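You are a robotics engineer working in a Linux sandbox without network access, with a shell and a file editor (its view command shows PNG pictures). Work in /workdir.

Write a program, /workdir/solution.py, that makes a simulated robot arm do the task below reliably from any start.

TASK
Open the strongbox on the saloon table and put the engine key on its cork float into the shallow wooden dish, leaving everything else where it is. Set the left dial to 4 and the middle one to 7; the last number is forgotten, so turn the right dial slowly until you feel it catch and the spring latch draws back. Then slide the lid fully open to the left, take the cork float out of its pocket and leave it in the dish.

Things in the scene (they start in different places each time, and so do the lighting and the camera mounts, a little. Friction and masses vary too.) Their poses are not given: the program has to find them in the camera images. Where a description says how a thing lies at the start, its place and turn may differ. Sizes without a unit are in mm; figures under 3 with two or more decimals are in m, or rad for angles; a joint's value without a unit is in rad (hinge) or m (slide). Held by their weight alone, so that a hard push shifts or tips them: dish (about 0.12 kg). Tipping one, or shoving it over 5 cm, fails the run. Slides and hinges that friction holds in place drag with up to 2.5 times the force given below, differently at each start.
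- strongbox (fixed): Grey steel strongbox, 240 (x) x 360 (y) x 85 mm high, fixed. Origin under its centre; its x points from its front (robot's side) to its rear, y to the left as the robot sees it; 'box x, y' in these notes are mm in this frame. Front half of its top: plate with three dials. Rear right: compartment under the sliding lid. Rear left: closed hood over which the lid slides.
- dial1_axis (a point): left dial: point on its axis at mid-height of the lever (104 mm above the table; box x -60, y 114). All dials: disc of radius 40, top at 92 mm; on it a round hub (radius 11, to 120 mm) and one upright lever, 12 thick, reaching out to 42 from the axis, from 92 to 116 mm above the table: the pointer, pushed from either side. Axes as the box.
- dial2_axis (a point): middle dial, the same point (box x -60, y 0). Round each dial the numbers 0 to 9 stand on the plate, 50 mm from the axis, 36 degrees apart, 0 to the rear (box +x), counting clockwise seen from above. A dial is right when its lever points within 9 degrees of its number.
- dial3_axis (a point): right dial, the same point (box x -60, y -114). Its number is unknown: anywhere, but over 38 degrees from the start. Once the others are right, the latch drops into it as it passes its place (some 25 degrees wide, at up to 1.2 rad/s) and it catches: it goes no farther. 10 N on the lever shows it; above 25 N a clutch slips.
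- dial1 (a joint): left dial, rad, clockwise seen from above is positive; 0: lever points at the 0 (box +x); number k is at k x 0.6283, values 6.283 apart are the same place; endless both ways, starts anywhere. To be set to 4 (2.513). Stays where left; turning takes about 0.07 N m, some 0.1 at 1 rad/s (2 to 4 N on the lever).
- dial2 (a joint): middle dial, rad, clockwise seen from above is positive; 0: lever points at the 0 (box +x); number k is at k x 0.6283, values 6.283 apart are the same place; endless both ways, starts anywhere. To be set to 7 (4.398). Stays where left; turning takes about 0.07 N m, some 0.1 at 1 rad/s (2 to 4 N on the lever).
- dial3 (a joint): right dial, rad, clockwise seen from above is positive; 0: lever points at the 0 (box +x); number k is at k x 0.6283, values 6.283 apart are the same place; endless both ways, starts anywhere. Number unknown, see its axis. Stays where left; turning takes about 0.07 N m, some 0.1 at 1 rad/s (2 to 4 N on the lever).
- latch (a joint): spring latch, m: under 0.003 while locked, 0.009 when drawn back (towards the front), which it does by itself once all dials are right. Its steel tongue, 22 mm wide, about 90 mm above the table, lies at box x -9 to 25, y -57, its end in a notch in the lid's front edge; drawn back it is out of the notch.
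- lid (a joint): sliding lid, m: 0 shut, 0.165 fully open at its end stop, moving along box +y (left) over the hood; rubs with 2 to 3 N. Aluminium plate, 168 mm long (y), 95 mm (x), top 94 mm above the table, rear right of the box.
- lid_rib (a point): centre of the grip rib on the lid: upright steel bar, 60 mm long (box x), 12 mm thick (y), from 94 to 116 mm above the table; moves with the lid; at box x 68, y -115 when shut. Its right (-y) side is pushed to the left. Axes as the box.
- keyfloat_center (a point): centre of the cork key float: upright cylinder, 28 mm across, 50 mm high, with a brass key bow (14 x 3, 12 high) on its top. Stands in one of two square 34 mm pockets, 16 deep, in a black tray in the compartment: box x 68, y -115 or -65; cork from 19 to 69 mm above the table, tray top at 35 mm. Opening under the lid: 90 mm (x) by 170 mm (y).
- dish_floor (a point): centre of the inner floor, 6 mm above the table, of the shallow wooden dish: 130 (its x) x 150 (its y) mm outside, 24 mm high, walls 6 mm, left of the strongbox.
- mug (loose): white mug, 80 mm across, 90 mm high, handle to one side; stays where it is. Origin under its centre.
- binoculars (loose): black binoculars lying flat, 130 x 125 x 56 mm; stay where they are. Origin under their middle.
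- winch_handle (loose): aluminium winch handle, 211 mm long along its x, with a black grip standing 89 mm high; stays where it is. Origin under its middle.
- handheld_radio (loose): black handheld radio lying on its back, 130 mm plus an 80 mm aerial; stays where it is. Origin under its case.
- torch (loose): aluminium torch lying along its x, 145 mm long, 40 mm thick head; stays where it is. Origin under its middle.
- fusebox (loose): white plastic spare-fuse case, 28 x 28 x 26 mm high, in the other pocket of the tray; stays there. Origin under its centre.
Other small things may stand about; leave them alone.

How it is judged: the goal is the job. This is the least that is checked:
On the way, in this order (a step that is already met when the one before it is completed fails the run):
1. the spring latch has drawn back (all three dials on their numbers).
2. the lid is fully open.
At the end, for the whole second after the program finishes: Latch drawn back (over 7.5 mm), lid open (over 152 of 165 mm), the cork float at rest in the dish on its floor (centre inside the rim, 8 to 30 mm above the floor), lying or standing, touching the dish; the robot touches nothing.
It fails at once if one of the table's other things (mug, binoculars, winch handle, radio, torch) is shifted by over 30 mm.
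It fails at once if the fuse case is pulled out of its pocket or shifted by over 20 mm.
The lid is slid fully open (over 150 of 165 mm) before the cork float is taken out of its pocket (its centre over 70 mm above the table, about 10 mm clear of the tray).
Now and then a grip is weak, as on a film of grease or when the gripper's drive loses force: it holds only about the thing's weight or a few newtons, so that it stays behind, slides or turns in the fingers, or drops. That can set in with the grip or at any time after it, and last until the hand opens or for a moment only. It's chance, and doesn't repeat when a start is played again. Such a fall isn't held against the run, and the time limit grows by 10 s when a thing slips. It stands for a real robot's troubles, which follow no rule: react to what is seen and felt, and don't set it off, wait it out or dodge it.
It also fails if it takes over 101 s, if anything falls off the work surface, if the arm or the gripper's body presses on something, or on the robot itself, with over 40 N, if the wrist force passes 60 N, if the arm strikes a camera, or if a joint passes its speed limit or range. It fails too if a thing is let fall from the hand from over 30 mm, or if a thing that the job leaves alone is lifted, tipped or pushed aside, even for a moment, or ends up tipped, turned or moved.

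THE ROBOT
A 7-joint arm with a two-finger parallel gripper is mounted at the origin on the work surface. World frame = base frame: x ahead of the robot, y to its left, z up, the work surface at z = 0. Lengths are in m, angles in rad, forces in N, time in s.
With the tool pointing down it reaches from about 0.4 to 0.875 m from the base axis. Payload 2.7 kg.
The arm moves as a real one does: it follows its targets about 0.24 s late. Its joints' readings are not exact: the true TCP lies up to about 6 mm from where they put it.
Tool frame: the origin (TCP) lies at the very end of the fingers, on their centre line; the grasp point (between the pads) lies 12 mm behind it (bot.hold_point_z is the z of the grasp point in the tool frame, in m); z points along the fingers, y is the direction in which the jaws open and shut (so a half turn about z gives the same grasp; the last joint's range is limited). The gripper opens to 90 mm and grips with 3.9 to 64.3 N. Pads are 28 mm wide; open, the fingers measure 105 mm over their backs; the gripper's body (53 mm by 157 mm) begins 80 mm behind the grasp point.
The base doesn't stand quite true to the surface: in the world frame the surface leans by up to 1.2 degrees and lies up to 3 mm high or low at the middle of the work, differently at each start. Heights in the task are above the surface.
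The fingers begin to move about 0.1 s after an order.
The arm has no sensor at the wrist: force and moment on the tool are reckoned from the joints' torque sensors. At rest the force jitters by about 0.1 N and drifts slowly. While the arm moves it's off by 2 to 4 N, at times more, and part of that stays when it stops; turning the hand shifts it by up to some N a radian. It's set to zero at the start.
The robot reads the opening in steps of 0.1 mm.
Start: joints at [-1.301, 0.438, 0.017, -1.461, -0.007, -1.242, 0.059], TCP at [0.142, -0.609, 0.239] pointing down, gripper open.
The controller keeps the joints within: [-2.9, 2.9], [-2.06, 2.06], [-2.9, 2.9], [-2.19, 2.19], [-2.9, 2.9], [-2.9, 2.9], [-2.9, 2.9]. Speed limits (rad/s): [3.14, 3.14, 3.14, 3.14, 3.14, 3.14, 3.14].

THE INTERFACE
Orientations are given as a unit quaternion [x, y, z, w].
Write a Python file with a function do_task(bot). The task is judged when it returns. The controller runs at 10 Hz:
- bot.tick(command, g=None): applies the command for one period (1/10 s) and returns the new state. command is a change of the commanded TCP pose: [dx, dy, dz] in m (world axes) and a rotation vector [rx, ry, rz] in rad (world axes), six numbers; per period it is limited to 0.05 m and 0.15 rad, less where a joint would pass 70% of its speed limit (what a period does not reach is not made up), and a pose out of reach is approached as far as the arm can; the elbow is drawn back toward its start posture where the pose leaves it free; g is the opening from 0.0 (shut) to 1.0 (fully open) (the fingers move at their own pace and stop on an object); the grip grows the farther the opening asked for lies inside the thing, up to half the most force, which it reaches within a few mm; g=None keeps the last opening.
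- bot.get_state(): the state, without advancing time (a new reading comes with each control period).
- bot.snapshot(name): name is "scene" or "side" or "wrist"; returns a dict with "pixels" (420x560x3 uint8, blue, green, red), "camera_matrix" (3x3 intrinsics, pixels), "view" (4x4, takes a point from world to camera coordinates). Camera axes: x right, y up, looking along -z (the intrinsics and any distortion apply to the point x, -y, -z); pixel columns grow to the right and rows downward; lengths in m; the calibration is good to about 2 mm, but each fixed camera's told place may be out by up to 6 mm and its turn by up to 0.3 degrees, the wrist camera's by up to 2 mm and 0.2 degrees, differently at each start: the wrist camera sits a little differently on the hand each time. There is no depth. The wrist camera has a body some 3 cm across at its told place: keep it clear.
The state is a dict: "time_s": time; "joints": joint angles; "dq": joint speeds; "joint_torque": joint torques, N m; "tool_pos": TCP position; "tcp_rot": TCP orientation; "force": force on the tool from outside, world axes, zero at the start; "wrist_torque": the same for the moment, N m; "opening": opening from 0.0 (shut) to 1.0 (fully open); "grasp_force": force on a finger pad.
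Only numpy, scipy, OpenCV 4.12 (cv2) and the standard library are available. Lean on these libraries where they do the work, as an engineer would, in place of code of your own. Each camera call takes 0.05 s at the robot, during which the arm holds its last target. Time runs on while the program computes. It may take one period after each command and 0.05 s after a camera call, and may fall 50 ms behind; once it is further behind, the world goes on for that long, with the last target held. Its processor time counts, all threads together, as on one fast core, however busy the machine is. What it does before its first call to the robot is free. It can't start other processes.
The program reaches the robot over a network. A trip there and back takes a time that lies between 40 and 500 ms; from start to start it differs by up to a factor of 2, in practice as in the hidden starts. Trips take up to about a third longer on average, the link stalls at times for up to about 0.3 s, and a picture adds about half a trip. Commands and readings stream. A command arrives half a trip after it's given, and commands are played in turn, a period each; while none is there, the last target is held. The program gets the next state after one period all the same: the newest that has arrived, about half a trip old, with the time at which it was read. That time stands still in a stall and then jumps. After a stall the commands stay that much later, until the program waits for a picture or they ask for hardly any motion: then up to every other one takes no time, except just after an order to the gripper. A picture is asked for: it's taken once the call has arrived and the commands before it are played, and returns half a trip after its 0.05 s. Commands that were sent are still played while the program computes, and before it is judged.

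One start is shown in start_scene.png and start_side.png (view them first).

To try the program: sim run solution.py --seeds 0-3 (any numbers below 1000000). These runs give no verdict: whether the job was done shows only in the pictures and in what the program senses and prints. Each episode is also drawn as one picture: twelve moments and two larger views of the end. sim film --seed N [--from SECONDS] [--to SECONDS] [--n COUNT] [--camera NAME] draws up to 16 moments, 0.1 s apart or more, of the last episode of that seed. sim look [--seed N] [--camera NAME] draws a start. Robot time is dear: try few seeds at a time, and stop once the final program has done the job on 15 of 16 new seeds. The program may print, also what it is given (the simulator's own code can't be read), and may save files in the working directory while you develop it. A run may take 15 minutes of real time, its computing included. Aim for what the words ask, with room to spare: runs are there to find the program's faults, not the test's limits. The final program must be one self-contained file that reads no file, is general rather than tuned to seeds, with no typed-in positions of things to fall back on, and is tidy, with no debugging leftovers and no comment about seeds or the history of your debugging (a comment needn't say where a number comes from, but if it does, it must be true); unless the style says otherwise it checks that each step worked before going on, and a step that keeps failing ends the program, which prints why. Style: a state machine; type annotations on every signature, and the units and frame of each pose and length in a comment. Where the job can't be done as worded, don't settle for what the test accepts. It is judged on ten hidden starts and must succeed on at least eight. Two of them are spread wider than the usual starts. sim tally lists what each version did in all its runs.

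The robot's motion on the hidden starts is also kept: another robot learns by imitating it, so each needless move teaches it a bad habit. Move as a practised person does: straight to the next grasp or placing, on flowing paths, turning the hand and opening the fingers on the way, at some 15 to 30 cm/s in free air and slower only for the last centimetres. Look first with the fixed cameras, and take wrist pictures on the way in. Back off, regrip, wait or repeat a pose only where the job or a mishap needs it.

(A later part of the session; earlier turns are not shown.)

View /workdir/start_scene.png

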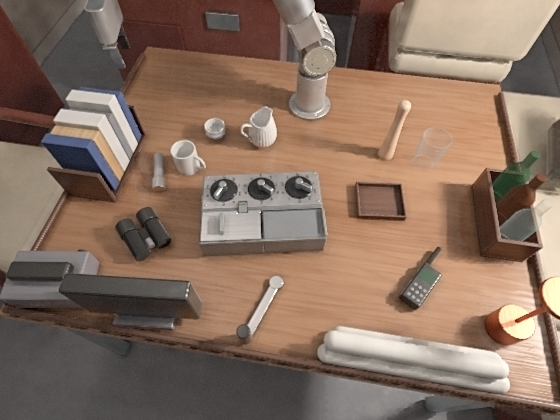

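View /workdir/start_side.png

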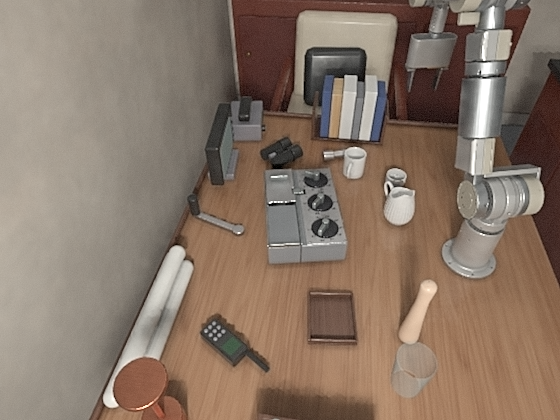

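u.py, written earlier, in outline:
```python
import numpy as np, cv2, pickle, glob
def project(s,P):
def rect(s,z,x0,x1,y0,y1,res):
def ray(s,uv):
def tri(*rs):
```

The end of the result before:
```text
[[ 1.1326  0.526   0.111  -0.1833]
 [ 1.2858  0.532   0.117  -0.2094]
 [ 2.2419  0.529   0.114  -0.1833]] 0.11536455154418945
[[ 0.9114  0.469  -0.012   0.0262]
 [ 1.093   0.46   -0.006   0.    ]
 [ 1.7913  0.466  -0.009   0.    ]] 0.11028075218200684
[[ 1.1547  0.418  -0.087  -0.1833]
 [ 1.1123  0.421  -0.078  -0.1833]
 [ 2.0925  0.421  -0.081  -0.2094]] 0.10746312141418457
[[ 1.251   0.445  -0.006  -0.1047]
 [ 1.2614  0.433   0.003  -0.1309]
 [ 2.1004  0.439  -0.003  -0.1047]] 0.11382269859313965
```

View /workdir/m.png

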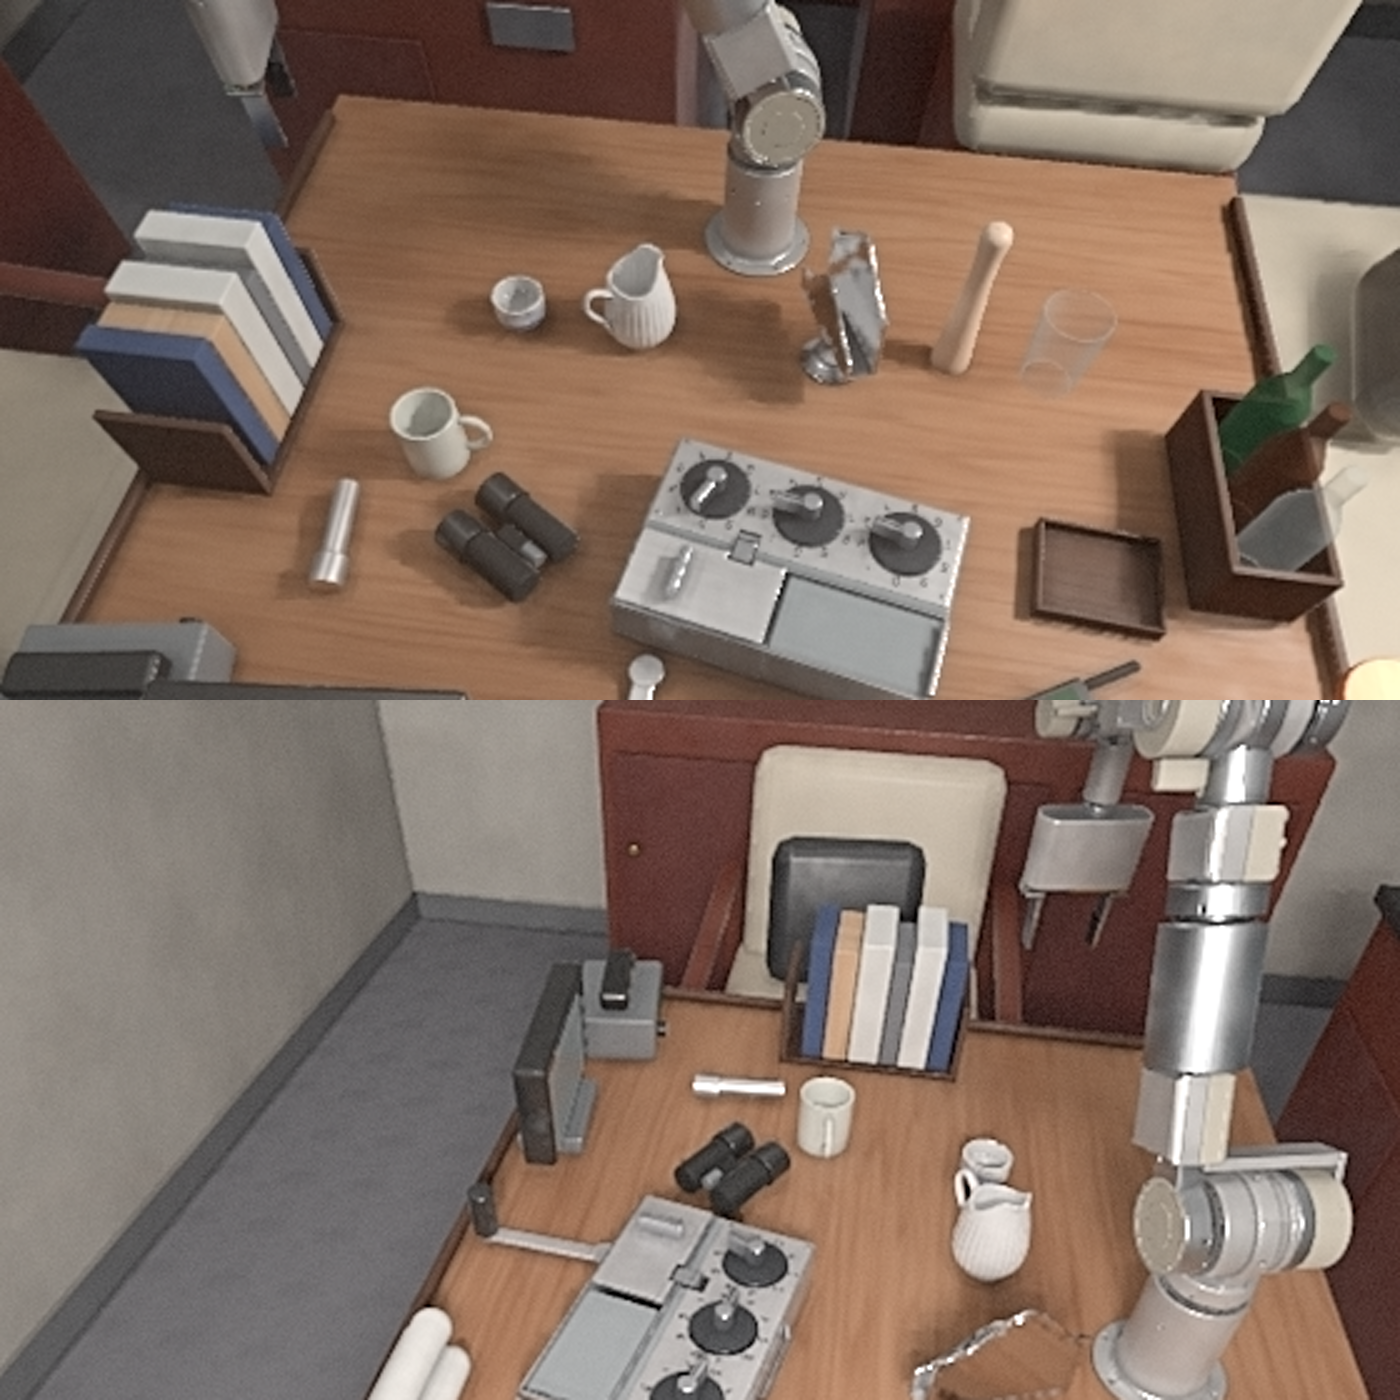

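```bash
cd /workdir; python3 -c "
from u import *
d=pickle.load(open(f'data/start_99782.pkl','rb'))
f=lambda a,b:tri(ray(d['scene'],np.array(a)/2.5),ray(d['side'],(np.array(b)-[0,700])/2.5))
print(f((258,222),(946,930)),f((272,213),(967,945)),f((342,322),(955,1078)),f((850,232),(1055,1315)))
"
cat > probe1.py <<'E'
import numpy as np, pickle, cv2
from scipy.spatial.transform import Rotation as R
E
sed -n '2,$p' u.py >> probe1.py
cat >> probe1.py <<'E'
def do_task(bot):
    s=bot.get_state(); log=[]; pics=[]
    sn=[bot.snapshot(n) for n in ('scene','side')]
    k=int(abs(sn[0]['view'][0,3])*1e6)%100000
    _,x,y,yaw=coarse(sn)
    Rb=R.from_euler('z',yaw); o=np.array([x,y,0])+Rb.apply([.06,0,0])
    B=lambda *p:o+Rb.apply(p)
    st=dict(p=s['tool_pos'].copy(),r=R.from_quat(s['tcp_rot']))
    def step(p,r,g=None):
        s=bot.tick(np.r_[p-st['p'],(r*st['r'].inv()).as_rotvec()],g); st['p']=p;st['r']=r
        log.append((p,s)); return s
    def move(p,yaw,T,g=None):
        p0,r0=st['p'],st['r']; r1=R.from_euler('z',yaw)*R.from_euler('x',np.pi); w=(r1*r0.inv()).as_rotvec()
        n=int(T*10)
        for i in range(1,n+1):
            a=(1-np.cos(np.pi*i/n))/2
            step(p0+a*(p-p0),R.from_rotvec(a*w)*r0,g)
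    def wait(n,g=None):
        for i in range(n): s=step(st['p'],st['r'],g)
        return s
    def pic():
        a=bot.snapshot('wrist'); a['state']=bot.get_state(); pics.append(a)
    move(np.array([.2,-.42,.28]),-1,1.5)
    move(B(-.1,0,.25),yaw,2.5,0);pic();wait(6);pic()
    move(B(-.11,0,.17),yaw,1,0);wait(6);pic()
    move(B(-.11,.114,.15),yaw,1,0);pic();wait(6);pic()
    move(B(-.06,.114,.135),yaw,1,0);wait(6);pic()
    # stiffness against the locked lid's rib
    move(B(.068,-.145,.14),yaw,2,0);wait(5);pic()
    move(B(.068,-.145,.106),yaw,1,0);f0=wait(8)['force'];pic()
    n0=len(log)
    for i in range(60):
        s=step(st['p']+Rb.apply([0,.0007,0]),st['r'])
        if np.linalg.norm(s['force']-f0)>9:break
    wait(10);pic()
    move(B(.068,-.145,.106),yaw,1,0);wait(5)
    for p,s in log[n0:]: print(round(s['time_s'],2),Rb.inv().apply(p-o)*1e3,Rb.inv().apply(s['tool_pos']-o)*1e3,Rb.inv().apply(s['force']))
    print(s)
    pickle.dump(dict(log=log,pics=pics,sn=sn,o=o,yaw=yaw),open(f'data/p1_{k}.pkl','wb'))
E
```

```text
[ 0.3135 -0.5732  0.252 ] [ 0.2769 -0.5773  0.2309] [ 0.2463 -0.5716 -0.0011] [0.1796 0.1247 0.2043]
```

```bash
cd /workdir; sim run probe1.py --seeds 1; ls pics data
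```

```text
seed 1: ran (23.77 s)
  peaks (forces smoothed over 0.04 s; joint_speed as a share of its limit): {'wrist_N': 12.39, 'joint_speed': 0.16}
  printed:
    15.94 [  68.  -144.3  106. ] [  68.0133 -145.3945  106.6434] [ 0.1095  4.1809 -1.1683]
    16.04 [  68.  -143.6  106. ] [  68.0006 -145.4096  106.6157] [-0.4552  4.0233 -1.0836]
    16.14 [  68.  -142.9  106. ] [  67.9744 -145.3142  106.5539] [ 0.153   3.2968 -1.0142]
    16.24 [  68.  -142.2  106. ] [  67.8668 -145.09    106.3854] [-0.2051  4.1314  0.1081]
    16.34 [  68.  -141.5  106. ] [  67.722  -144.8202  106.1772] [ 0.5368  4.0979 -0.1218]
    16.44 [  68.  -140.8  106. ] [  67.5634 -144.5327  105.9474] [0.393  4.0293 0.2352]
    16.54 [  68.  -140.1  106. ] [  67.3942 -144.2759  105.7158] [0.3874 5.0105 0.568 ]
    16.64 [  68.  -139.4  106. ] [  67.2291 -143.9879  105.483 ] [0.4017 5.5983 0.8401]
    16.74 [  68.  -138.7  106. ] [  67.0867 -143.6525  105.2662] [0.0308 4.6737 1.299 ]
    16.84 [  68. -138.  106.] [  67.1686 -142.3906  105.03  ] [0.7396 5.5767 0.7394]
    16.94 [  68.  -137.3  106. ] [  67.306  -140.9445  104.7978] [ 0.9052  4.936  -0.0796]
    17.04 [  68.  -136.6  106. ] [  67.4767 -139.7288  105.0901] [1.1522 4.3839 0.9754]
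    17.14 [  68.  -135.9  106. ] [  67.7961 -138.7942  105.909 ] [0.5765 5.9667 0.7136]
    17.24 [  68.  -135.2  106. ] [  67.9678 -137.9849  106.4625] [1.0297 6.4409 0.213 ]
    17.34 [  68.  -134.5  106. ] [  68.0432 -137.2395  106.7476] [ 1.9239  4.8396 -1.6151]
    17.44 [  68.  -133.8  106. ] [  68.0611 -136.5221  106.8549] [ 1.9555  4.9144 -0.5753]
    17.54 [  68.  -133.1  106. ] [  68.0729 -135.8502  106.8923] [ 1.3299  4.6435 -0.0193]
    17.64 [  68.  -132.4  106. ] [  68.0691 -135.1487  106.9072] [ 1.4328  5.4391 -0.4507]
    17.74 [  68.  -131.7  106. ] [  68.0755 -134.4617  106.9085] [ 1.4591  6.5955 -0.79  ]
    17.84 [  68. -131.  106.] [  68.0652 -133.7712  106.901 ] [2.1037 7.0718 1.0889]
    17.94 [  68.  -130.3  106. ] [  68.0505 -133.063   106.8882] [0.8934 5.7486 0.591 ]
    18.04 [  68.  -129.6  106. ] [  68.0741 -132.3686  106.9078] [ 0.5521  5.6748 -0.1737]
    18.14 [  68.  -128.9  106. ] [  68.0679 -131.6721  106.8941] [1.978  3.5652 0.6087]
    18.24 [  68.  -128.2  106. ] [  68.062  -130.9789  106.8976] [1.839  2.7358 1.0017]
    18.34 [  68.  -127.5  106. ] [  68.0758 -130.2765  106.9012] [1.4215 3.2334 1.5178]
    18.44 [  68.  -126.8  106. ] [  68.0658 -129.5711  106.893 ] [-0.2421  3.724   0.7878]
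    18.54 [  68.  -126.1  106. ] [  68.0618 -128.8679  106.8919] [0.6794 4.2754 0.2179]
    18.64 [  68.  -125.4  106. ] [  68.0547 -128.1761  106.8879] [1.9198 3.9787 0.4677]
    18.74 [  68.  -124.7  106. ] [  68.0726 -127.6481  106.9171] [ 2.4953  2.0801 -0.9023]
    18.84 [  68. -124.  106.] [  68.0663 -127.5875  106.9294] [ 2.5852  0.6032 -1.2072]
    18.94 [  68.  -123.3  106. ] [  68.0528 -127.4315  106.9469] [ 2.946  -1.5077 -1.4298]
    19.04 [  68.  -122.6  106. ] [  68.0383 -126.7853  106.9445] [ 3.3165 -1.4736 -2.068 ]
    19.14 [  68.  -121.9  106. ] [  68.0245 -125.9875  106.9623] [ 2.651  -0.7779 -1.2321]
    19.24 [  68.  -121.2  106. ] [  68.0148 -125.1875  106.9692] [ 2.8527 -0.4201 -0.6382]
    19.34 [  68.  -120.5  106. ] [  68.0047 -124.401   106.9734] [ 4.6158  0.6973 -2.3999]
    19.44 [  68.  -119.8  106. ] [  68.0361 -123.0064  106.9222] [ 1.94   -0.5055 -1.5377]
    19.54 [  68.  -119.1  106. ] [  68.0153 -122.4753  106.9535] [ 2.7992 -4.6009 -2.7084]
    19.64 [  68.  -118.4  106. ] [  68.0314 -122.4275  106.9498] [ 2.079  -5.7925 -2.0599]
    19.74 [  68.  -118.4  106. ] [  68.0097 -122.4254  106.9633] [ 1.5423 -7.0804 -2.7678]
    19.84 [  68.  -118.4  106. ] [  68.0109 -122.3723  106.9715] [ 1.6502 -8.8362 -3.2685]
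    19.94 [  68.  -118.4  106. ] [  68.0178 -122.3603  106.9865] [ 2.1297 -9.5712 -3.4935]
    20.04 [  68.  -118.4  106. ] [  68.0123 -122.3644  106.9812] [ 1.9428 -9.9168 -3.6666]
    20.14 [  68.  -118.4  106. ] [  68.0072 -122.358   106.9789] [ 1.8802 -9.7575 -3.9208]
    20.24 [  68.  -118.4  106. ] [  68.0056 -122.3689  106.9841] [ 1.8218 -9.9473 -4.0334]
    20.34 [  68.  -118.4  106. ] [  68.0068 -122.3699  106.9888] [ 1.9729 -9.6477 -4.1331]
    20.44 [  68.  -118.4  106. ] [  68.0088 -122.3608  106.9841] [ 2.1231 -9.6913 -4.1795]
    20.54 [  68.  -118.4  106. ] [  68.0016 -122.3623  106.9785] [ 2.1423 -9.7331 -4.1026]
    20.64 [  68.  -118.4  106. ] [  68.0132 -122.3683  106.9914] [ 2.1849 -9.8416 -4.1269]
    20.96 [  68.     -119.0509  106.    ] [  68.0029 -122.3749  106.9866] [ 2.1477 -9.9603 -4.2353]
    21.06 [  68.     -120.9401  106.    ] [  68.0046 -122.3672  106.9934] [  2.1472 -10.0263  -3.9599]
    21.16 [  68.     -123.8825  106.    ] [  68.0089 -122.3747  106.9862] [  2.1951 -10.1284  -4.1105]
    21.26 [  68.     -127.5901  106.    ] [  68.0012 -122.3758  106.9856] [  2.2817 -10.0658  -4.158 ]
    21.36 [  68.  -131.7  106. ] [  68.0204 -122.3626  106.9931] [  1.8365 -10.1504  -4.0517]
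    21.46 [  68.     -135.8099  106.    ] [  68.0003 -122.4675  106.9834] [ 2.7275 -0.7365 -1.7063]
    21.56 [  68.     -139.5175  106.    ] [  67.8499 -122.8604  106.8472] [3.1083 4.2028 0.7194]
    21.66 [  68.     -142.4599  106.    ] [  67.4003 -125.9597  107.0216] [ 0.928   4.5207 -0.1167]
    21.76 [  68.     -144.3491  106.    ] [  68.0951 -131.087   108.6535] [4.221  4.9461 0.029 ]
    21.86 [  68. -145.  106.] [  68.8857 -135.9674  109.5389] [0.3139 5.8518 0.8315]
    21.96 [  68. -145.  106.] [  68.765  -139.7366  108.7213] [-0.2686  4.3261 -2.2639]
    22.06 [  68. -145.  106.] [  68.5082 -142.2963  107.7662] [2.9928 5.4739 0.0314]
    22.16 [  68. -145.  106.] [  68.379  -143.6506  107.1768] [1.9201 5.255  0.034 ]
    22.26 [  68. -145.  106.] [  68.3373 -144.2333  106.9208] [2.2237 4.5536 0.2917]
    22.36 [  68. -145.  106.] [  68.3234 -144.4786  106.8328] [2.0072 4.9136 0.6813]
    {'time_s': 22.3583, 'joints': array([-0.1933,  0.5409, -0.0092, -1.6393,  0.0071, -0.9596, -0.2062]), 'dq': array([-0.0029,  0.0027,  0.0005,  0.0018,  0.0005, -0.0012, -0.0023]), 'joint_torque': array([ -9.6987, -18.044 ,  -4.674 ,  14.4994,   0.631 ,  -1.5253,   0.1338]), 'tool_pos': array([ 0.5943, -0.1535,  0.1068]), 'tcp_rot': array([ 1.    ,  0.0005,  0.001 , -0.0003]), 'force': array([2.0072, 4.9136, 0.6813]), 'wrist_torque': array([ 0.1078, -0.0848,  0.4321]), 'grasp_force': 0.0, 'opening': 0.004787946428571429}
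seed 1 drawn, picture: /workdir/pics/film_5_1.png
1 run
data:
p1_60851.pkl
start_10050.pkl
start_21253.pkl
start_60851.pkl
start_99782.pkl

pics:
film_5_1.png
look_1.png
look_2.png
look_3.png
look_4.png
```

```bash
cd /workdir; python3 -c "
from u import *
from scipy.spatial.transform import Rotation as R
d=pickle.load(open('data/p1_60851.pkl','rb'))
a=[p['pixels'] for p in d['pics']]
cv2.imwrite('m.png',np.vstack([np.hstack(a[i:i+3]) for i in (0,3,6)]))
for p in d['pics']:
    s=p['state'];T=np.eye(4);T[:3,:3]=R.from_quat(s['tcp_rot']).as_matrix();T[:3,3]=s['tool_pos']
    C=np.linalg.inv(p['view']@T);print(s['time_s'],C[:3,3],R.from_matrix(C[:3,:3]).as_rotvec(),s['joints'])
for p,s in d['log'][:125:2]: print(round(s['time_s'],2),p,s['tool_pos'],s['force'],R.from_quat(s['tcp_rot']).as_euler('xyz'),round(s['opening'],2))
"
```

View /workdir/m.png

```text
4.6 [ 0.0608 -0.006  -0.1803] [2.0831 2.1233 0.2395] [-0.2754 -0.0022  0.3369 -1.9872  0.0023 -1.1544  0.0645]
5.425 [ 0.0659 -0.0151 -0.1799] [2.1035 2.1017 0.2364] [-0.1845  0.0191  0.2484 -1.9675 -0.0052 -1.1537  0.0668]
7.25 [ 0.0664 -0.0151 -0.1805] [2.1038 2.1034 0.2355] [-0.021   0.1093  0.0838 -2.0843 -0.0153 -0.9499  0.0695]
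8.475 [ 0.067  -0.0043 -0.1825] [2.1008 2.1091 0.2374] [ 0.2097  0.1521  0.1034 -2.0814 -0.0176 -0.9054  0.3284]
9.2917 [ 0.0654 -0.0153 -0.1794] [2.1034 2.1001 0.2362] [ 0.26    0.1619  0.0717 -2.0765 -0.0184 -0.9028  0.3398]
11.1083 [ 0.0659 -0.0148 -0.1799] [2.1027 2.1027 0.2364] [ 0.2896  0.2778 -0.0001 -1.968  -0.0007 -0.8939  0.2903]
13.825 [ 0.0658 -0.0152 -0.1799] [2.1028 2.103  0.2366] [-0.1712  0.5093 -0.0417 -1.6022  0.0247 -1.0288 -0.2212]
15.8417 [ 0.0659 -0.0151 -0.18  ] [2.1033 2.1021 0.2361] [-0.1841  0.5438 -0.0239 -1.6363  0.0154 -0.9603 -0.2134]
20.8583 [ 0.0659 -0.0151 -0.1799] [2.1033 2.102  0.2363] [-0.1534  0.5314 -0.0118 -1.6561  0.0033 -0.9511 -0.1639]
0.48 [ 0.1423 -0.6062  0.2381] [ 0.1417 -0.6083  0.2376] [-0.0669  0.1296 -0.0434] [-3.1415  0.0017 -1.3421] 1.0
0.68 [ 0.1472 -0.5903  0.2417] [ 0.1417 -0.6083  0.2381] [ 0.5606  1.0196 -0.7224] [-3.1415  0.0009 -1.3421] 1.0
0.88 [ 0.1563 -0.5612  0.2482] [ 0.1422 -0.6012  0.241 ] [ 0.1492  1.9229 -0.9437] [ 3.1415  0.0007 -1.3311] 1.0
1.08 [ 0.1678 -0.524   0.2566] [ 0.1482 -0.5805  0.2454] [1.3029 0.1898 0.9503] [ 3.1409  0.0002 -1.2948] 1.0
1.28 [ 0.1798 -0.4851  0.2654] [ 0.1594 -0.549   0.2528] [0.8711 1.1496 1.0334] [-3.1414 -0.0005 -1.2365] 1.0
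1.48 [ 0.1903 -0.4512  0.273 ] [ 0.1712 -0.5118  0.2614] [1.1414 0.5001 2.2776] [-3.1412 -0.0012 -1.1691] 1.0
1.68 [ 0.1975 -0.4281  0.2782] [ 0.1827 -0.4756  0.2698] [ 0.5363  1.2711 -1.0202] [ 3.1415 -0.0037 -1.1023] 1.0
1.88 [ 0.2  -0.42  0.28] [ 0.1928 -0.4466  0.2763] [2.4595 1.6295 1.1286] [ 3.1405 -0.0069 -1.046 ] 1.0
2.08 [ 0.2036 -0.4135  0.2795] [ 0.198  -0.4281  0.2798] [ 0.6223  2.5208 -1.8578] [ 3.1395 -0.0038 -1.0116] 1.0
2.28 [ 0.214  -0.3946  0.2781] [ 0.2026 -0.4194  0.2804] [-0.3364  2.377  -0.2323] [ 3.1406 -0.0023 -0.9921] 0.8
2.48 [ 0.2306 -0.3643  0.2759] [ 0.2083 -0.4062  0.2796] [0.7137 1.6582 0.4516] [ 3.1415  0.0014 -0.9643] 0.53
2.68 [ 0.2525 -0.3246  0.273 ] [ 0.2172 -0.3845  0.2783] [ 0.4198  1.0418 -0.4696] [ 3.1411  0.0016 -0.9176] 0.27
2.88 [ 0.2781 -0.278   0.2696] [ 0.2379 -0.3511  0.276 ] [-0.279   0.9043 -0.2126] [-3.1411 -0.0006 -0.8337] 0.02
3.08 [ 0.3059 -0.2274  0.2659] [ 0.2612 -0.3097  0.2731] [ 0.2547  2.0731 -0.5224] [-3.1409 -0.0008 -0.73  ] 0.0
3.28 [ 0.3342 -0.176   0.2622] [ 0.2875 -0.2624  0.2697] [ 1.8539  3.322  -0.1377] [-3.1409 -0.0011 -0.6146] 0.0
3.48 [ 0.3611 -0.127   0.2586] [ 0.3153 -0.2123  0.266 ] [ 2.809   3.4555 -1.873 ] [-3.1412 -0.0013 -0.4917] 0.0
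3.68 [ 0.385  -0.0835  0.2554] [ 0.3427 -0.1623  0.2624] [ 2.7263  4.8648 -2.3217] [ 3.1414 -0.0014 -0.369 ] 0.0
3.88 [ 0.4044 -0.0482  0.2529] [ 0.3671 -0.115   0.2607] [2.4678 3.7571 1.806 ] [ 3.1395 -0.006  -0.2545] 0.0
4.08 [ 0.4181 -0.0234  0.2511] [ 0.3858 -0.0726  0.2554] [ 2.4085  5.3276 -2.7245] [-3.14   -0.0001 -0.1573] 0.0
4.28 [ 0.4251 -0.0106  0.2501] [ 0.4029 -0.0401  0.2532] [-0.416   6.631  -0.2807] [-3.1382 -0.0001 -0.0801] 0.0
4.7 [ 0.426 -0.009  0.25 ] [ 0.4241 -0.0087  0.2511] [ 0.5424  5.1775 -0.2726] [-3.1406 -0.0015  0.0005] 0.0
4.9 [ 0.426 -0.009  0.25 ] [ 0.4255 -0.0091  0.2508] [1.665  5.0886 1.8327] [-3.1412 -0.0011  0.0005] 0.0
5.1 [ 0.426 -0.009  0.25 ] [ 0.4259 -0.0094  0.2508] [1.8857 4.7899 1.157 ] [-3.1414 -0.0015 -0.0003] 0.0
5.53 [ 0.4258 -0.009   0.248 ] [ 0.4261 -0.0094  0.2509] [1.6097 5.1124 2.2371] [-3.1416 -0.0019 -0.001 ] 0.0
5.72 [ 0.4239 -0.009   0.2335] [ 0.4261 -0.0093  0.2505] [0.8731 5.1201 2.2313] [ 3.1416 -0.0017 -0.0005] 0.0
5.92 [ 0.421 -0.009  0.21 ] [ 0.4291 -0.0093  0.2462] [0.3491 7.1146 0.9451] [-3.1412 -0.01    0.    ] 0.0
6.12 [ 0.4181 -0.009   0.1865] [ 0.4245 -0.0094  0.2267] [1.0891 5.6717 0.0668] [-3.1413 -0.0046  0.0011] 0.0
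6.33 [ 0.4162 -0.009   0.172 ] [ 0.4206 -0.0094  0.203 ] [ 1.2166  5.8167 -0.0977] [-3.1414 -0.0019  0.0005] 0.0
6.53 [ 0.416 -0.009  0.17 ] [ 0.4176 -0.0094  0.183 ] [2.4698 4.7828 0.3154] [-3.1414 -0.0008  0.0002] 0.0
6.72 [ 0.416 -0.009  0.17 ] [ 0.4163 -0.0095  0.1734] [ 1.8859  4.677  -0.1814] [ 3.1415 -0.001  -0.0001] 0.0
6.92 [ 0.416 -0.009  0.17 ] [ 0.4162 -0.0098  0.1714] [ 3.5769  6.0857 -0.262 ] [ 3.1403 -0.0019 -0.0006] 0.0
7.35 [ 0.416  -0.0062  0.1695] [ 0.4138 -0.0102  0.1696] [0.8355 3.9475 0.872 ] [3.1395 0.0021 0.0009] 0.0
7.55 [0.416  0.0145 0.1659] [ 0.4147 -0.009   0.17  ] [0.5673 4.4459 0.4096] [3.1406 0.0008 0.0018] 0.0
7.75 [0.416 0.048 0.16 ] [0.4164 0.0009 0.1692] [2.9169 3.2635 1.4843] [ 3.1412 -0.0025 -0.0012] 0.0
7.95 [0.416  0.0815 0.1541] [0.4189 0.0232 0.1665] [3.7    2.3664 1.6304] [-3.1405 -0.0069 -0.0105] 0.0
8.15 [0.416  0.1022 0.1505] [0.4202 0.057  0.1614] [1.4276 6.0233 0.5464] [-3.1366 -0.008  -0.012 ] 0.0
8.57 [0.416 0.105 0.15 ] [0.4164 0.101  0.1517] [ 1.5402  3.8268 -0.8358] [-3.14   -0.0018 -0.0032] 0.0
8.78 [0.416 0.105 0.15 ] [0.4158 0.1043 0.1509] [ 1.802   6.0335 -0.3763] [-3.141  -0.0013 -0.0001] 0.0
8.97 [0.416 0.105 0.15 ] [0.4147 0.1068 0.1501] [ 0.6284  6.0751 -0.6298] [3.1411 0.0002 0.0064] 0.0
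9.39 [0.4172 0.105  0.1496] [0.416  0.1043 0.1508] [0.907  6.0614 0.026 ] [ 3.14   -0.0019  0.0014] 0.0
9.59 [0.4263 0.105  0.1469] [0.4164 0.1045 0.1508] [1.4628 6.2901 0.7019] [ 3.141  -0.0019  0.0007] 0.0
9.79 [0.441  0.105  0.1425] [0.4206 0.1045 0.1496] [-1.034   3.8204 -0.347 ] [ 3.1412 -0.0013  0.0003] 0.0
9.99 [0.4557 0.105  0.1381] [0.4318 0.1046 0.1463] [ 0.6168  4.4409 -1.4604] [ 3.1415 -0.0017  0.0001] 0.0
10.19 [0.4648 0.105  0.1354] [0.4459 0.1053 0.1419] [3.6169 5.8335 0.249 ] [ 3.1416 -0.0015  0.0013] 0.0
10.39 [0.466 0.105 0.135] [0.4581 0.1058 0.1381] [1.6031 4.5448 0.2305] [ 3.1416 -0.0015  0.0023] 0.0
10.59 [0.466 0.105 0.135] [0.4644 0.1045 0.1363] [ 2.3339  4.9328 -0.8382] [ 3.1415 -0.0015 -0.0003] 0.0
10.79 [0.466 0.105 0.135] [0.466  0.1034 0.1361] [2.5257 3.9824 0.4012] [ 3.1416 -0.0018 -0.0025] 0.0
11.21 [0.4668 0.1034 0.135 ] [0.4661 0.1045 0.1359] [ 2.8117  4.7943 -0.7444] [-3.1416 -0.002  -0.0002] 0.0
11.41 [0.473  0.0909 0.1353] [0.4663 0.1043 0.1359] [ 2.609   4.6023 -0.0636] [-3.1415 -0.002   0.0004] 0.0
11.61 [0.4847 0.0671 0.1357] [0.4693 0.1009 0.1361] [ 1.0072  5.8604 -0.8458] [-3.1408 -0.0035  0.006 ] 0.0
11.81 [0.5009 0.0343 0.1364] [0.4783 0.0839 0.1364] [ 0.9398  3.9638 -0.0322] [-3.1407 -0.0051  0.0044] 0.0
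12.01 [ 0.52   -0.0042  0.1371] [0.4914 0.0562 0.1369] [ 2.2887  4.7627 -0.5042] [-3.1413 -0.0039  0.0016] 0.0
12.21 [ 0.54   -0.0448  0.1379] [0.5085 0.0219 0.1375] [2.7199 5.3417 0.6916] [-3.1415 -0.0038  0.001 ] 0.0
12.41 [ 0.5591 -0.0833  0.1386] [ 0.5277 -0.0169  0.1383] [1.4646 5.598  1.4368] [ 3.1414 -0.0038  0.0004] 0.0
12.61 [ 0.5753 -0.1161  0.1393] [ 0.5472 -0.0566  0.139 ] [1.4942 5.8195 0.7565] [ 3.141  -0.0037 -0.0001] 0.0
12.81 [ 0.587  -0.1399  0.1397] [ 0.5648 -0.0939  0.1397] [ 2.3575  5.8148 -0.8113] [ 3.1402 -0.0036 -0.0015] 0.0
13.01 [ 0.5932 -0.1524  0.14  ] [ 0.5782 -0.1262  0.1406] [1.5248 2.9581 1.7376] [ 3.1388 -0.0023 -0.006 ] 0.0
13.21 [ 0.594 -0.154  0.14 ] [ 0.5881 -0.145   0.1408] [1.1434 5.2733 2.1318] [ 3.1412 -0.0023 -0.0055] 0.0
13.41 [ 0.594 -0.154  0.14 ] [ 0.5929 -0.1514  0.1407] [1.3847 4.0466 0.8767] [-3.1387 -0.0026 -0.0034] 0.0
13.61 [ 0.594 -0.154  0.14 ] [ 0.5939 -0.1534  0.1409] [ 2.0676  5.5142 -0.1955] [-3.1404 -0.0021 -0.0007] 0.0
14.03 [ 0.594  -0.154   0.1368] [ 0.5941 -0.1543  0.1409] [ 1.8439  6.4009 -1.8654] [-3.1414 -0.0018  0.0013] 0.0
14.22 [ 0.594  -0.154   0.1283] [ 0.5942 -0.1544  0.1406] [ 2.4662  6.8469 -0.6444] [-3.1415 -0.0014  0.0005] 0.0
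14.43 [ 0.594  -0.154   0.1177] [ 0.5965 -0.1549  0.1367] [ 2.3662  5.4405 -1.2917] [ 3.1409 -0.005   0.0004] 0.0
```

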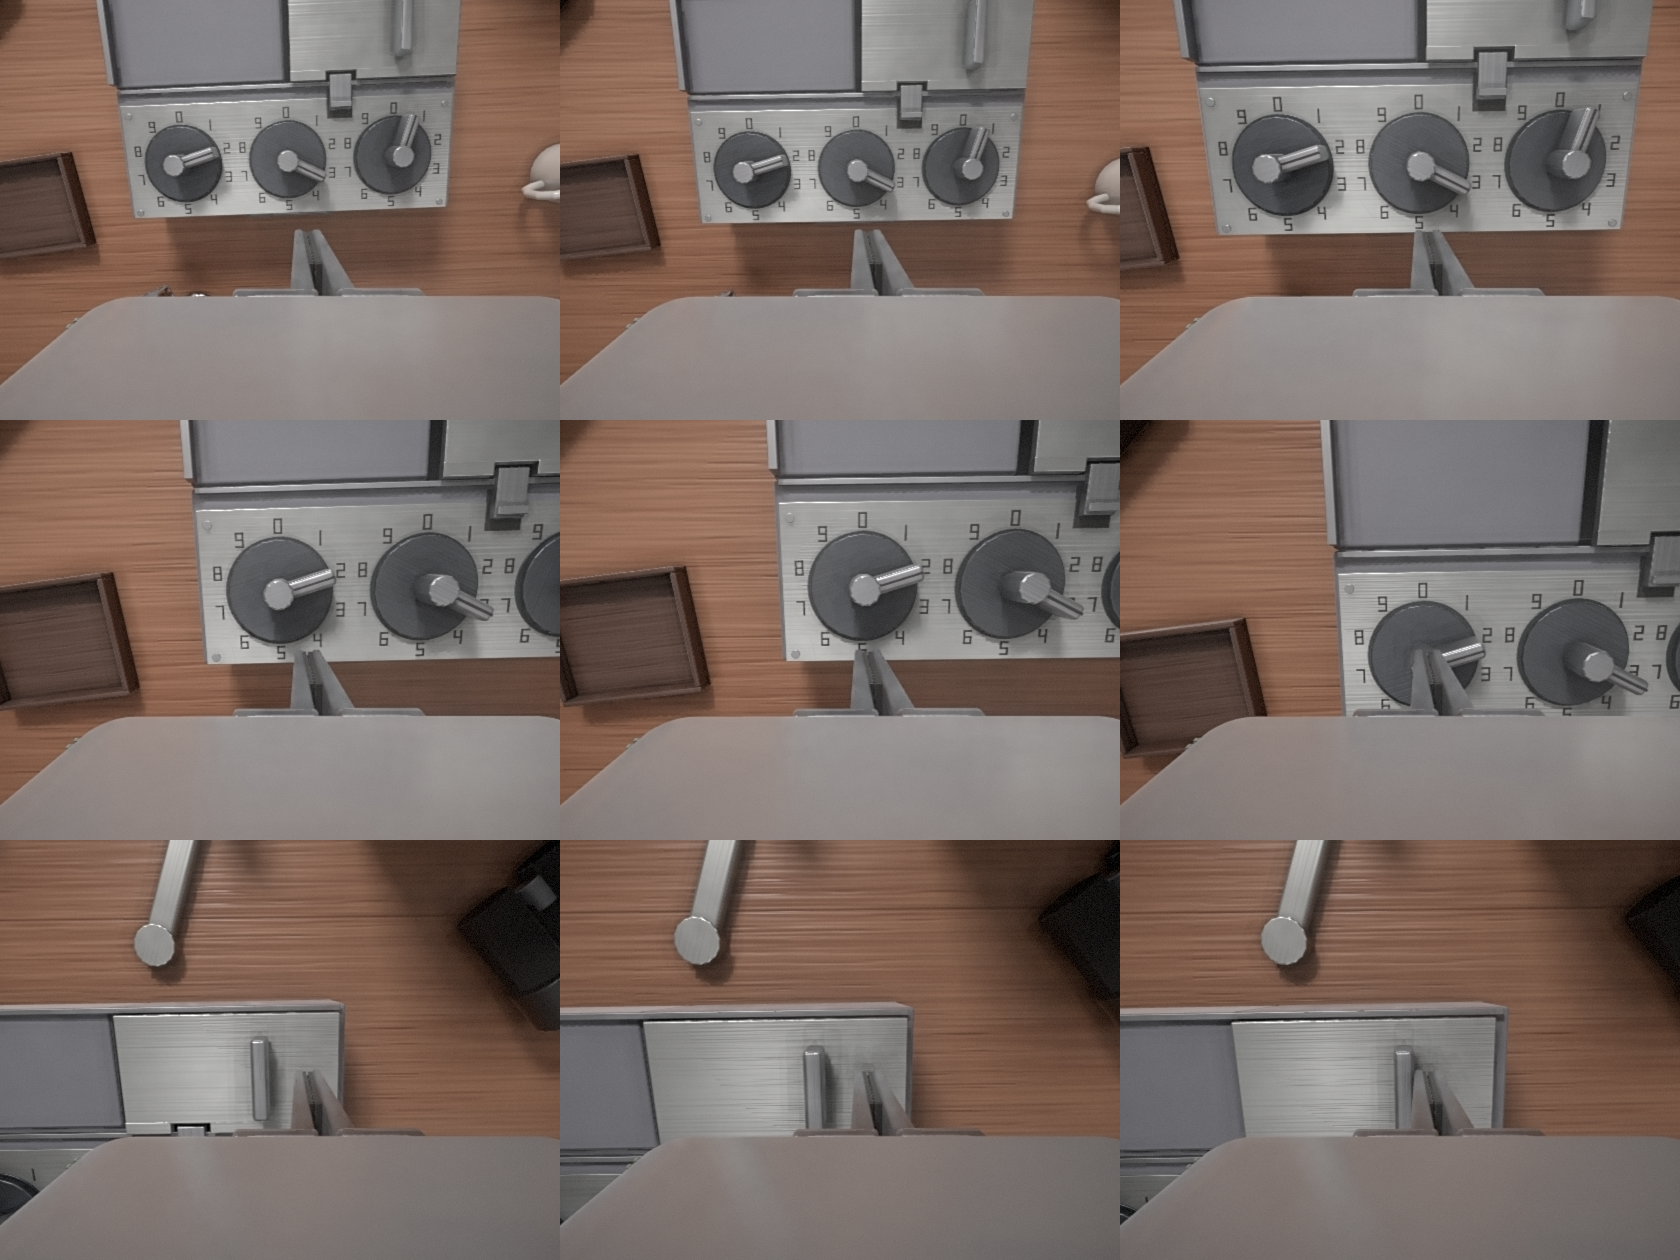

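```bash
cd /workdir; cat > v1.py <<'E'
from u import *
from scipy.spatial.transform import Rotation as R
from scipy.optimize import least_squares
from scipy.ndimage import map_coordinates, gaussian_filter1d
def samp(g,uv): return map_coordinates(g,[uv[...,1],uv[...,0]],order=1,mode='nearest')
def Tm(x):
    T=np.eye(4);T[:3,:3]=R.from_euler('xyz',x[3:6]).as_matrix();T[:3,3]=x[:3];return T
ap=lambda T,p:p@T[:3,:3].T+T[:3,3]
def fit(s,x):
    g=np.log(s['pixels'].mean(2)+10)
    a=np.tile(np.linspace(0,2*np.pi,72,endpoint=False),3); n=np.c_[np.cos(a),np.sin(a),0*a]
    c=np.repeat([[0,.114,0],[0,0,0],[0,-.114,0]],72,0)
    for w in (.014,.005,.002):
        T=Tm(x); eye=ap(np.linalg.inv(T),np.linalg.inv(s['view'])[:3,3])
        P=c+.04*n; P[:,2]=np.where(((eye-P)*n).sum(1)>0,-.006,0)
        o=np.arange(-w-.001,w+.001,.00025)
        uv=project(s,ap(T,P[:,None]+o[None,:,None]*n[:,None]))
        d=gaussian_filter1d(samp(g,uv),2.5,order=1,axis=1)
        k=d.argmax(1); e=uv[np.arange(len(k)),k]; ok=(e[:,1]<290)&(e[:,0]>2)&(e[:,0]<557)&(d.max(1)>.02)
        nn=uv[:,-1]-uv[:,0];nn/=np.linalg.norm(nn,axis=1)[:,None]
        f=lambda x:np.r_[((project(s,ap(Tm(x),P))-e)*nn).sum(1)[ok],x[3:5]/.02]
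        r=least_squares(f,x,loss='cauchy',f_scale=w*200,x_scale=[.001]*3+[.01]*3);x=r.x
    return x,np.median(abs(r.fun)),e[ok]
if __name__=='__main__':
    d=pickle.load(open('data/p1_60851.pkl','rb'))
    for p in d['pics'][:6]+d['sn']:
        x,m,e=fit(p,np.r_[.466,-.009,.092,0,0,0]);print(x,m)
    a=cv2.resize(d['pics'][4]['pixels'][30:310,220:560],None,fx=4,fy=4,interpolation=cv2.INTER_CUBIC)
    b=cv2.resize(d['pics'][1]['pixels'][215:305,270:360],None,fx=6,fy=6,interpolation=cv2.INTER_CUBIC)
    c=cv2.resize(pickle.load(open('data/start_60851.pkl','rb'))['wrist']['pixels'][215:305,370:460],None,fx=6,fy=6,interpolation=cv2.INTER_CUBIC)
    cv2.imwrite('m.png',np.hstack([a,np.vstack([b,c,np.zeros((40,540,3),np.uint8)])]))
E
python3 v1.py
```

View /workdir/m.png

```text
[ 0.4608 -0.0069  0.0908 -0.0233  0.084   0.0121] 0.8614497457802897
[ 0.4608 -0.0069  0.0905 -0.0237  0.0893  0.0122] 0.6801800856362181
[ 0.4606 -0.0066  0.0894 -0.0215  0.0692  0.0109] 0.7841614989971639
[ 0.4609 -0.0101  0.0925  0.0598  0.0161  0.0083] 0.325089423203708
[ 0.4614 -0.0092  0.0936  0.0515  0.0195  0.0115] 0.383465467015512
[ 0.4631 -0.0095  0.0924  0.0399  0.0612  0.0042] 0.42766256320749096
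[ 0.4686 -0.0128  0.0927  0.0058  0.0009  0.0005] 0.16119247673543174
[ 0.4636 -0.0116  0.092  -0.0014  0.0026  0.005 ] 0.20619545942412562
```

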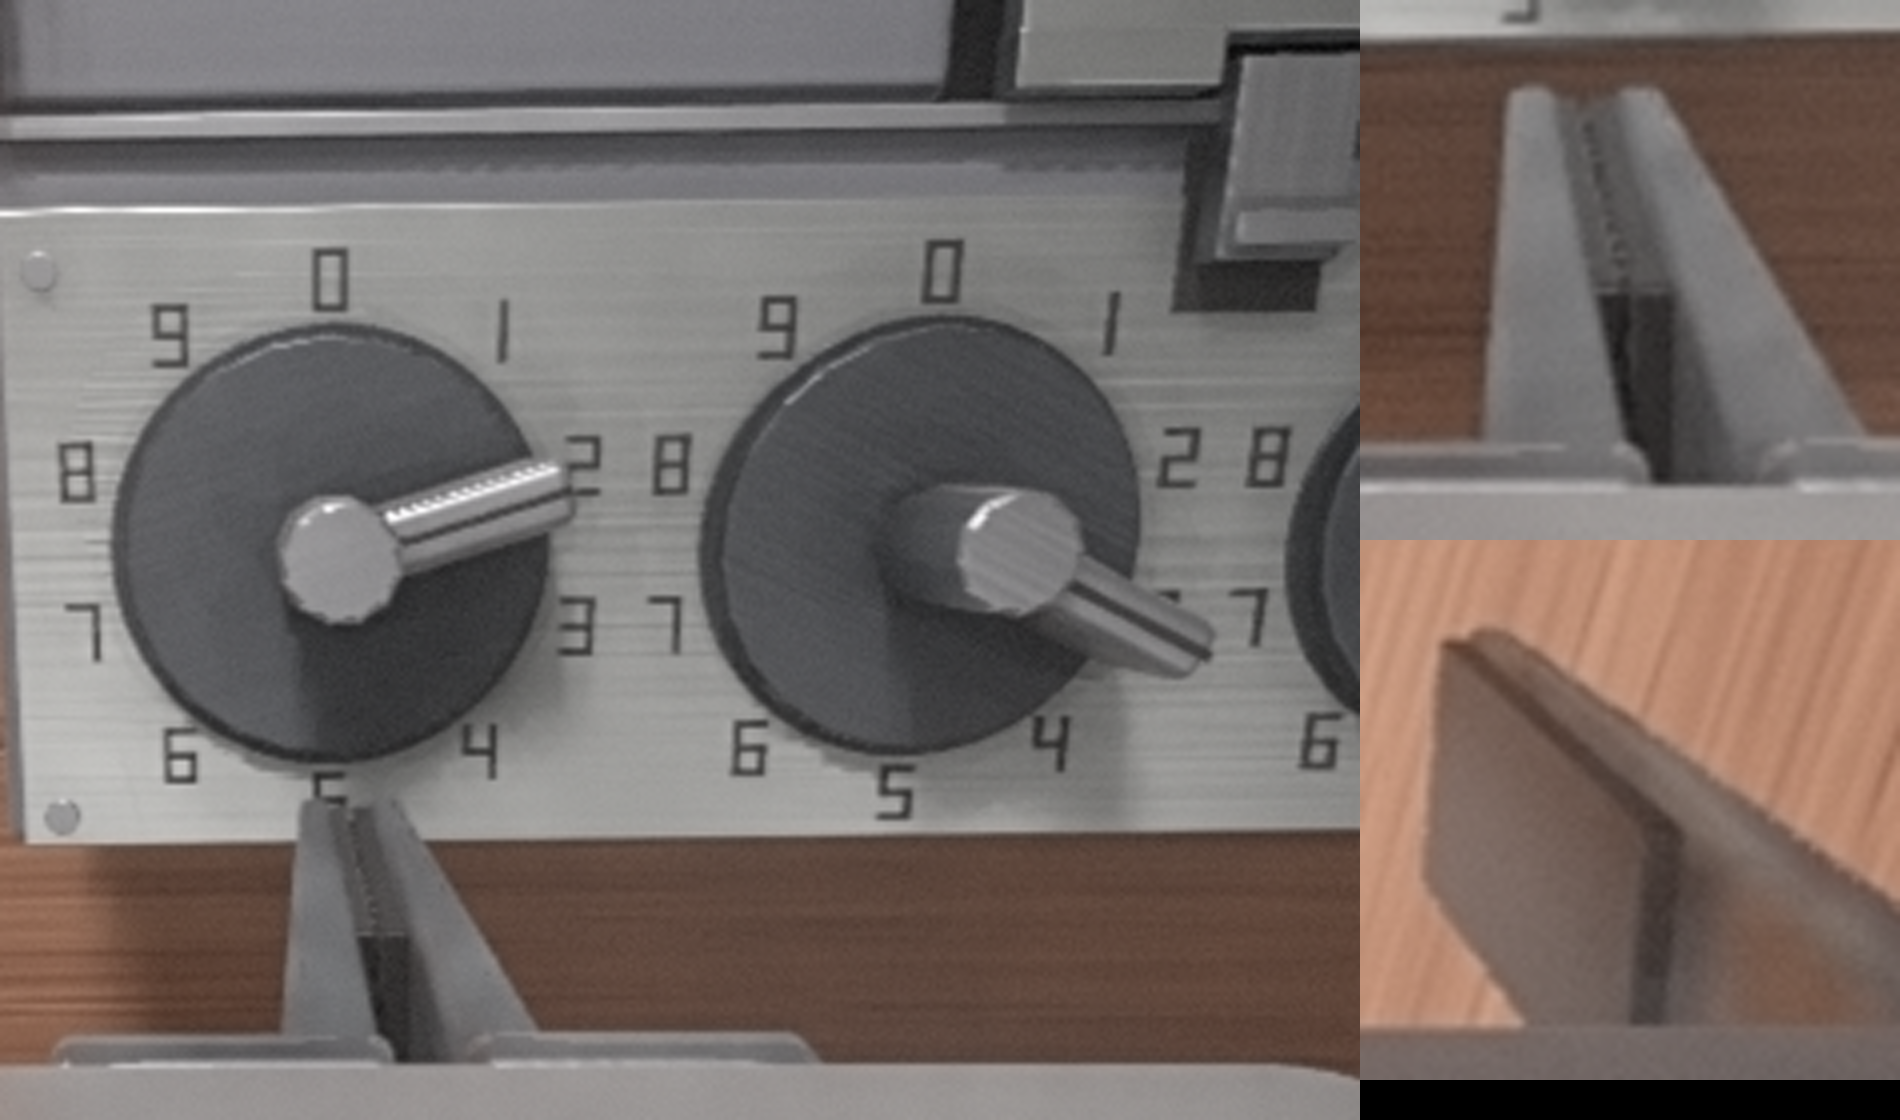

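```bash
cd /workdir; cat > v2.py <<'E'
from v1 import *
d=pickle.load(open('data/p1_60851.pkl','rb'))
E=[(p,fit(p,np.r_[.461,-.007,.092,0,0,0.01])[2]) for p in d['pics'][:6]]
def res(x,E,k1,rad):
    out=[];Ti=np.linalg.inv(Tm(x))
    for s,e in E:
        K=s['camera_matrix'];n=(e-K[:2,2])/K[0,0]; n=n*(1+k1*(n**2).sum(1))[:,None]
        C=Ti@np.linalg.inv(s['view']); D=(np.c_[n,np.ones(len(n))]*[1,-1,-1])@C[:3,:3].T
        P=C[:3,3]-D*(C[2,3]/D[:,2:])
        P[:,1]-=np.round(P[:,1]/.114)*.114
        out.append((np.hypot(P[:,0],P[:,1])-rad)*1e3)
    return np.concatenate(out)
for free in (0,1):
    r=least_squares(lambda x:res(x,E,x[6]*free,x[7]),np.r_[.461,-.007,.087,0,0,0.01,0,.041],loss='cauchy',f_scale=.3,x_scale=.01);print(r.x,np.median(abs(r.fun)))
    X=r.x
    for e in E:
        r=least_squares(lambda x:np.r_[res(x,[e],X[6]*free,X[7]),x[3:5]/.05],X[:6],loss='cauchy',f_scale=.3,x_scale=.01);print('  ',r.x,np.median(abs(r.fun)))
E
python3 v2.py
```

```text
[ 0.4598 -0.0086  0.0866 -0.0022  0.041   0.015  -0.      0.0418] 0.3260549585419534
   [ 0.4595 -0.0082  0.0864 -0.0048  0.0347  0.0152] 0.15349974033486424
   [ 0.4596 -0.0085  0.0863 -0.0039  0.04    0.0152] 0.1596396325372479
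   [ 0.4597 -0.0084  0.0864 -0.0039  0.0368  0.0152] 0.14995710672845164
   [ 0.4606 -0.0099  0.0868  0.0178  0.0149  0.0141] 0.17298232514682474
   [ 0.4609 -0.0097  0.0871  0.0157  0.0128  0.0151] 0.20130434199196884
   [ 0.4615 -0.0101  0.0875  0.0064  0.0441  0.0135] 0.1757470566372335
[ 0.4595 -0.0086  0.085  -0.0002  0.0404  0.015  -0.014   0.042 ] 0.30108712635989326
   [ 0.4593 -0.0083  0.085  -0.0034  0.0346  0.0159] 0.1362583739159054
   [ 0.4594 -0.0086  0.085  -0.0017  0.0358  0.0157] 0.13241022406319802
   [ 0.4595 -0.0085  0.0849 -0.002   0.0401  0.0154] 0.11353291841769558
   [ 0.4604 -0.01    0.0853  0.0236  0.0183  0.0129] 0.1663545632461967
   [ 0.4607 -0.0099  0.0853  0.0233  0.0193  0.0137] 0.12674176548944927
   [ 0.461  -0.0102  0.0858  0.0132  0.0411  0.0122] 0.16711621839869684
```

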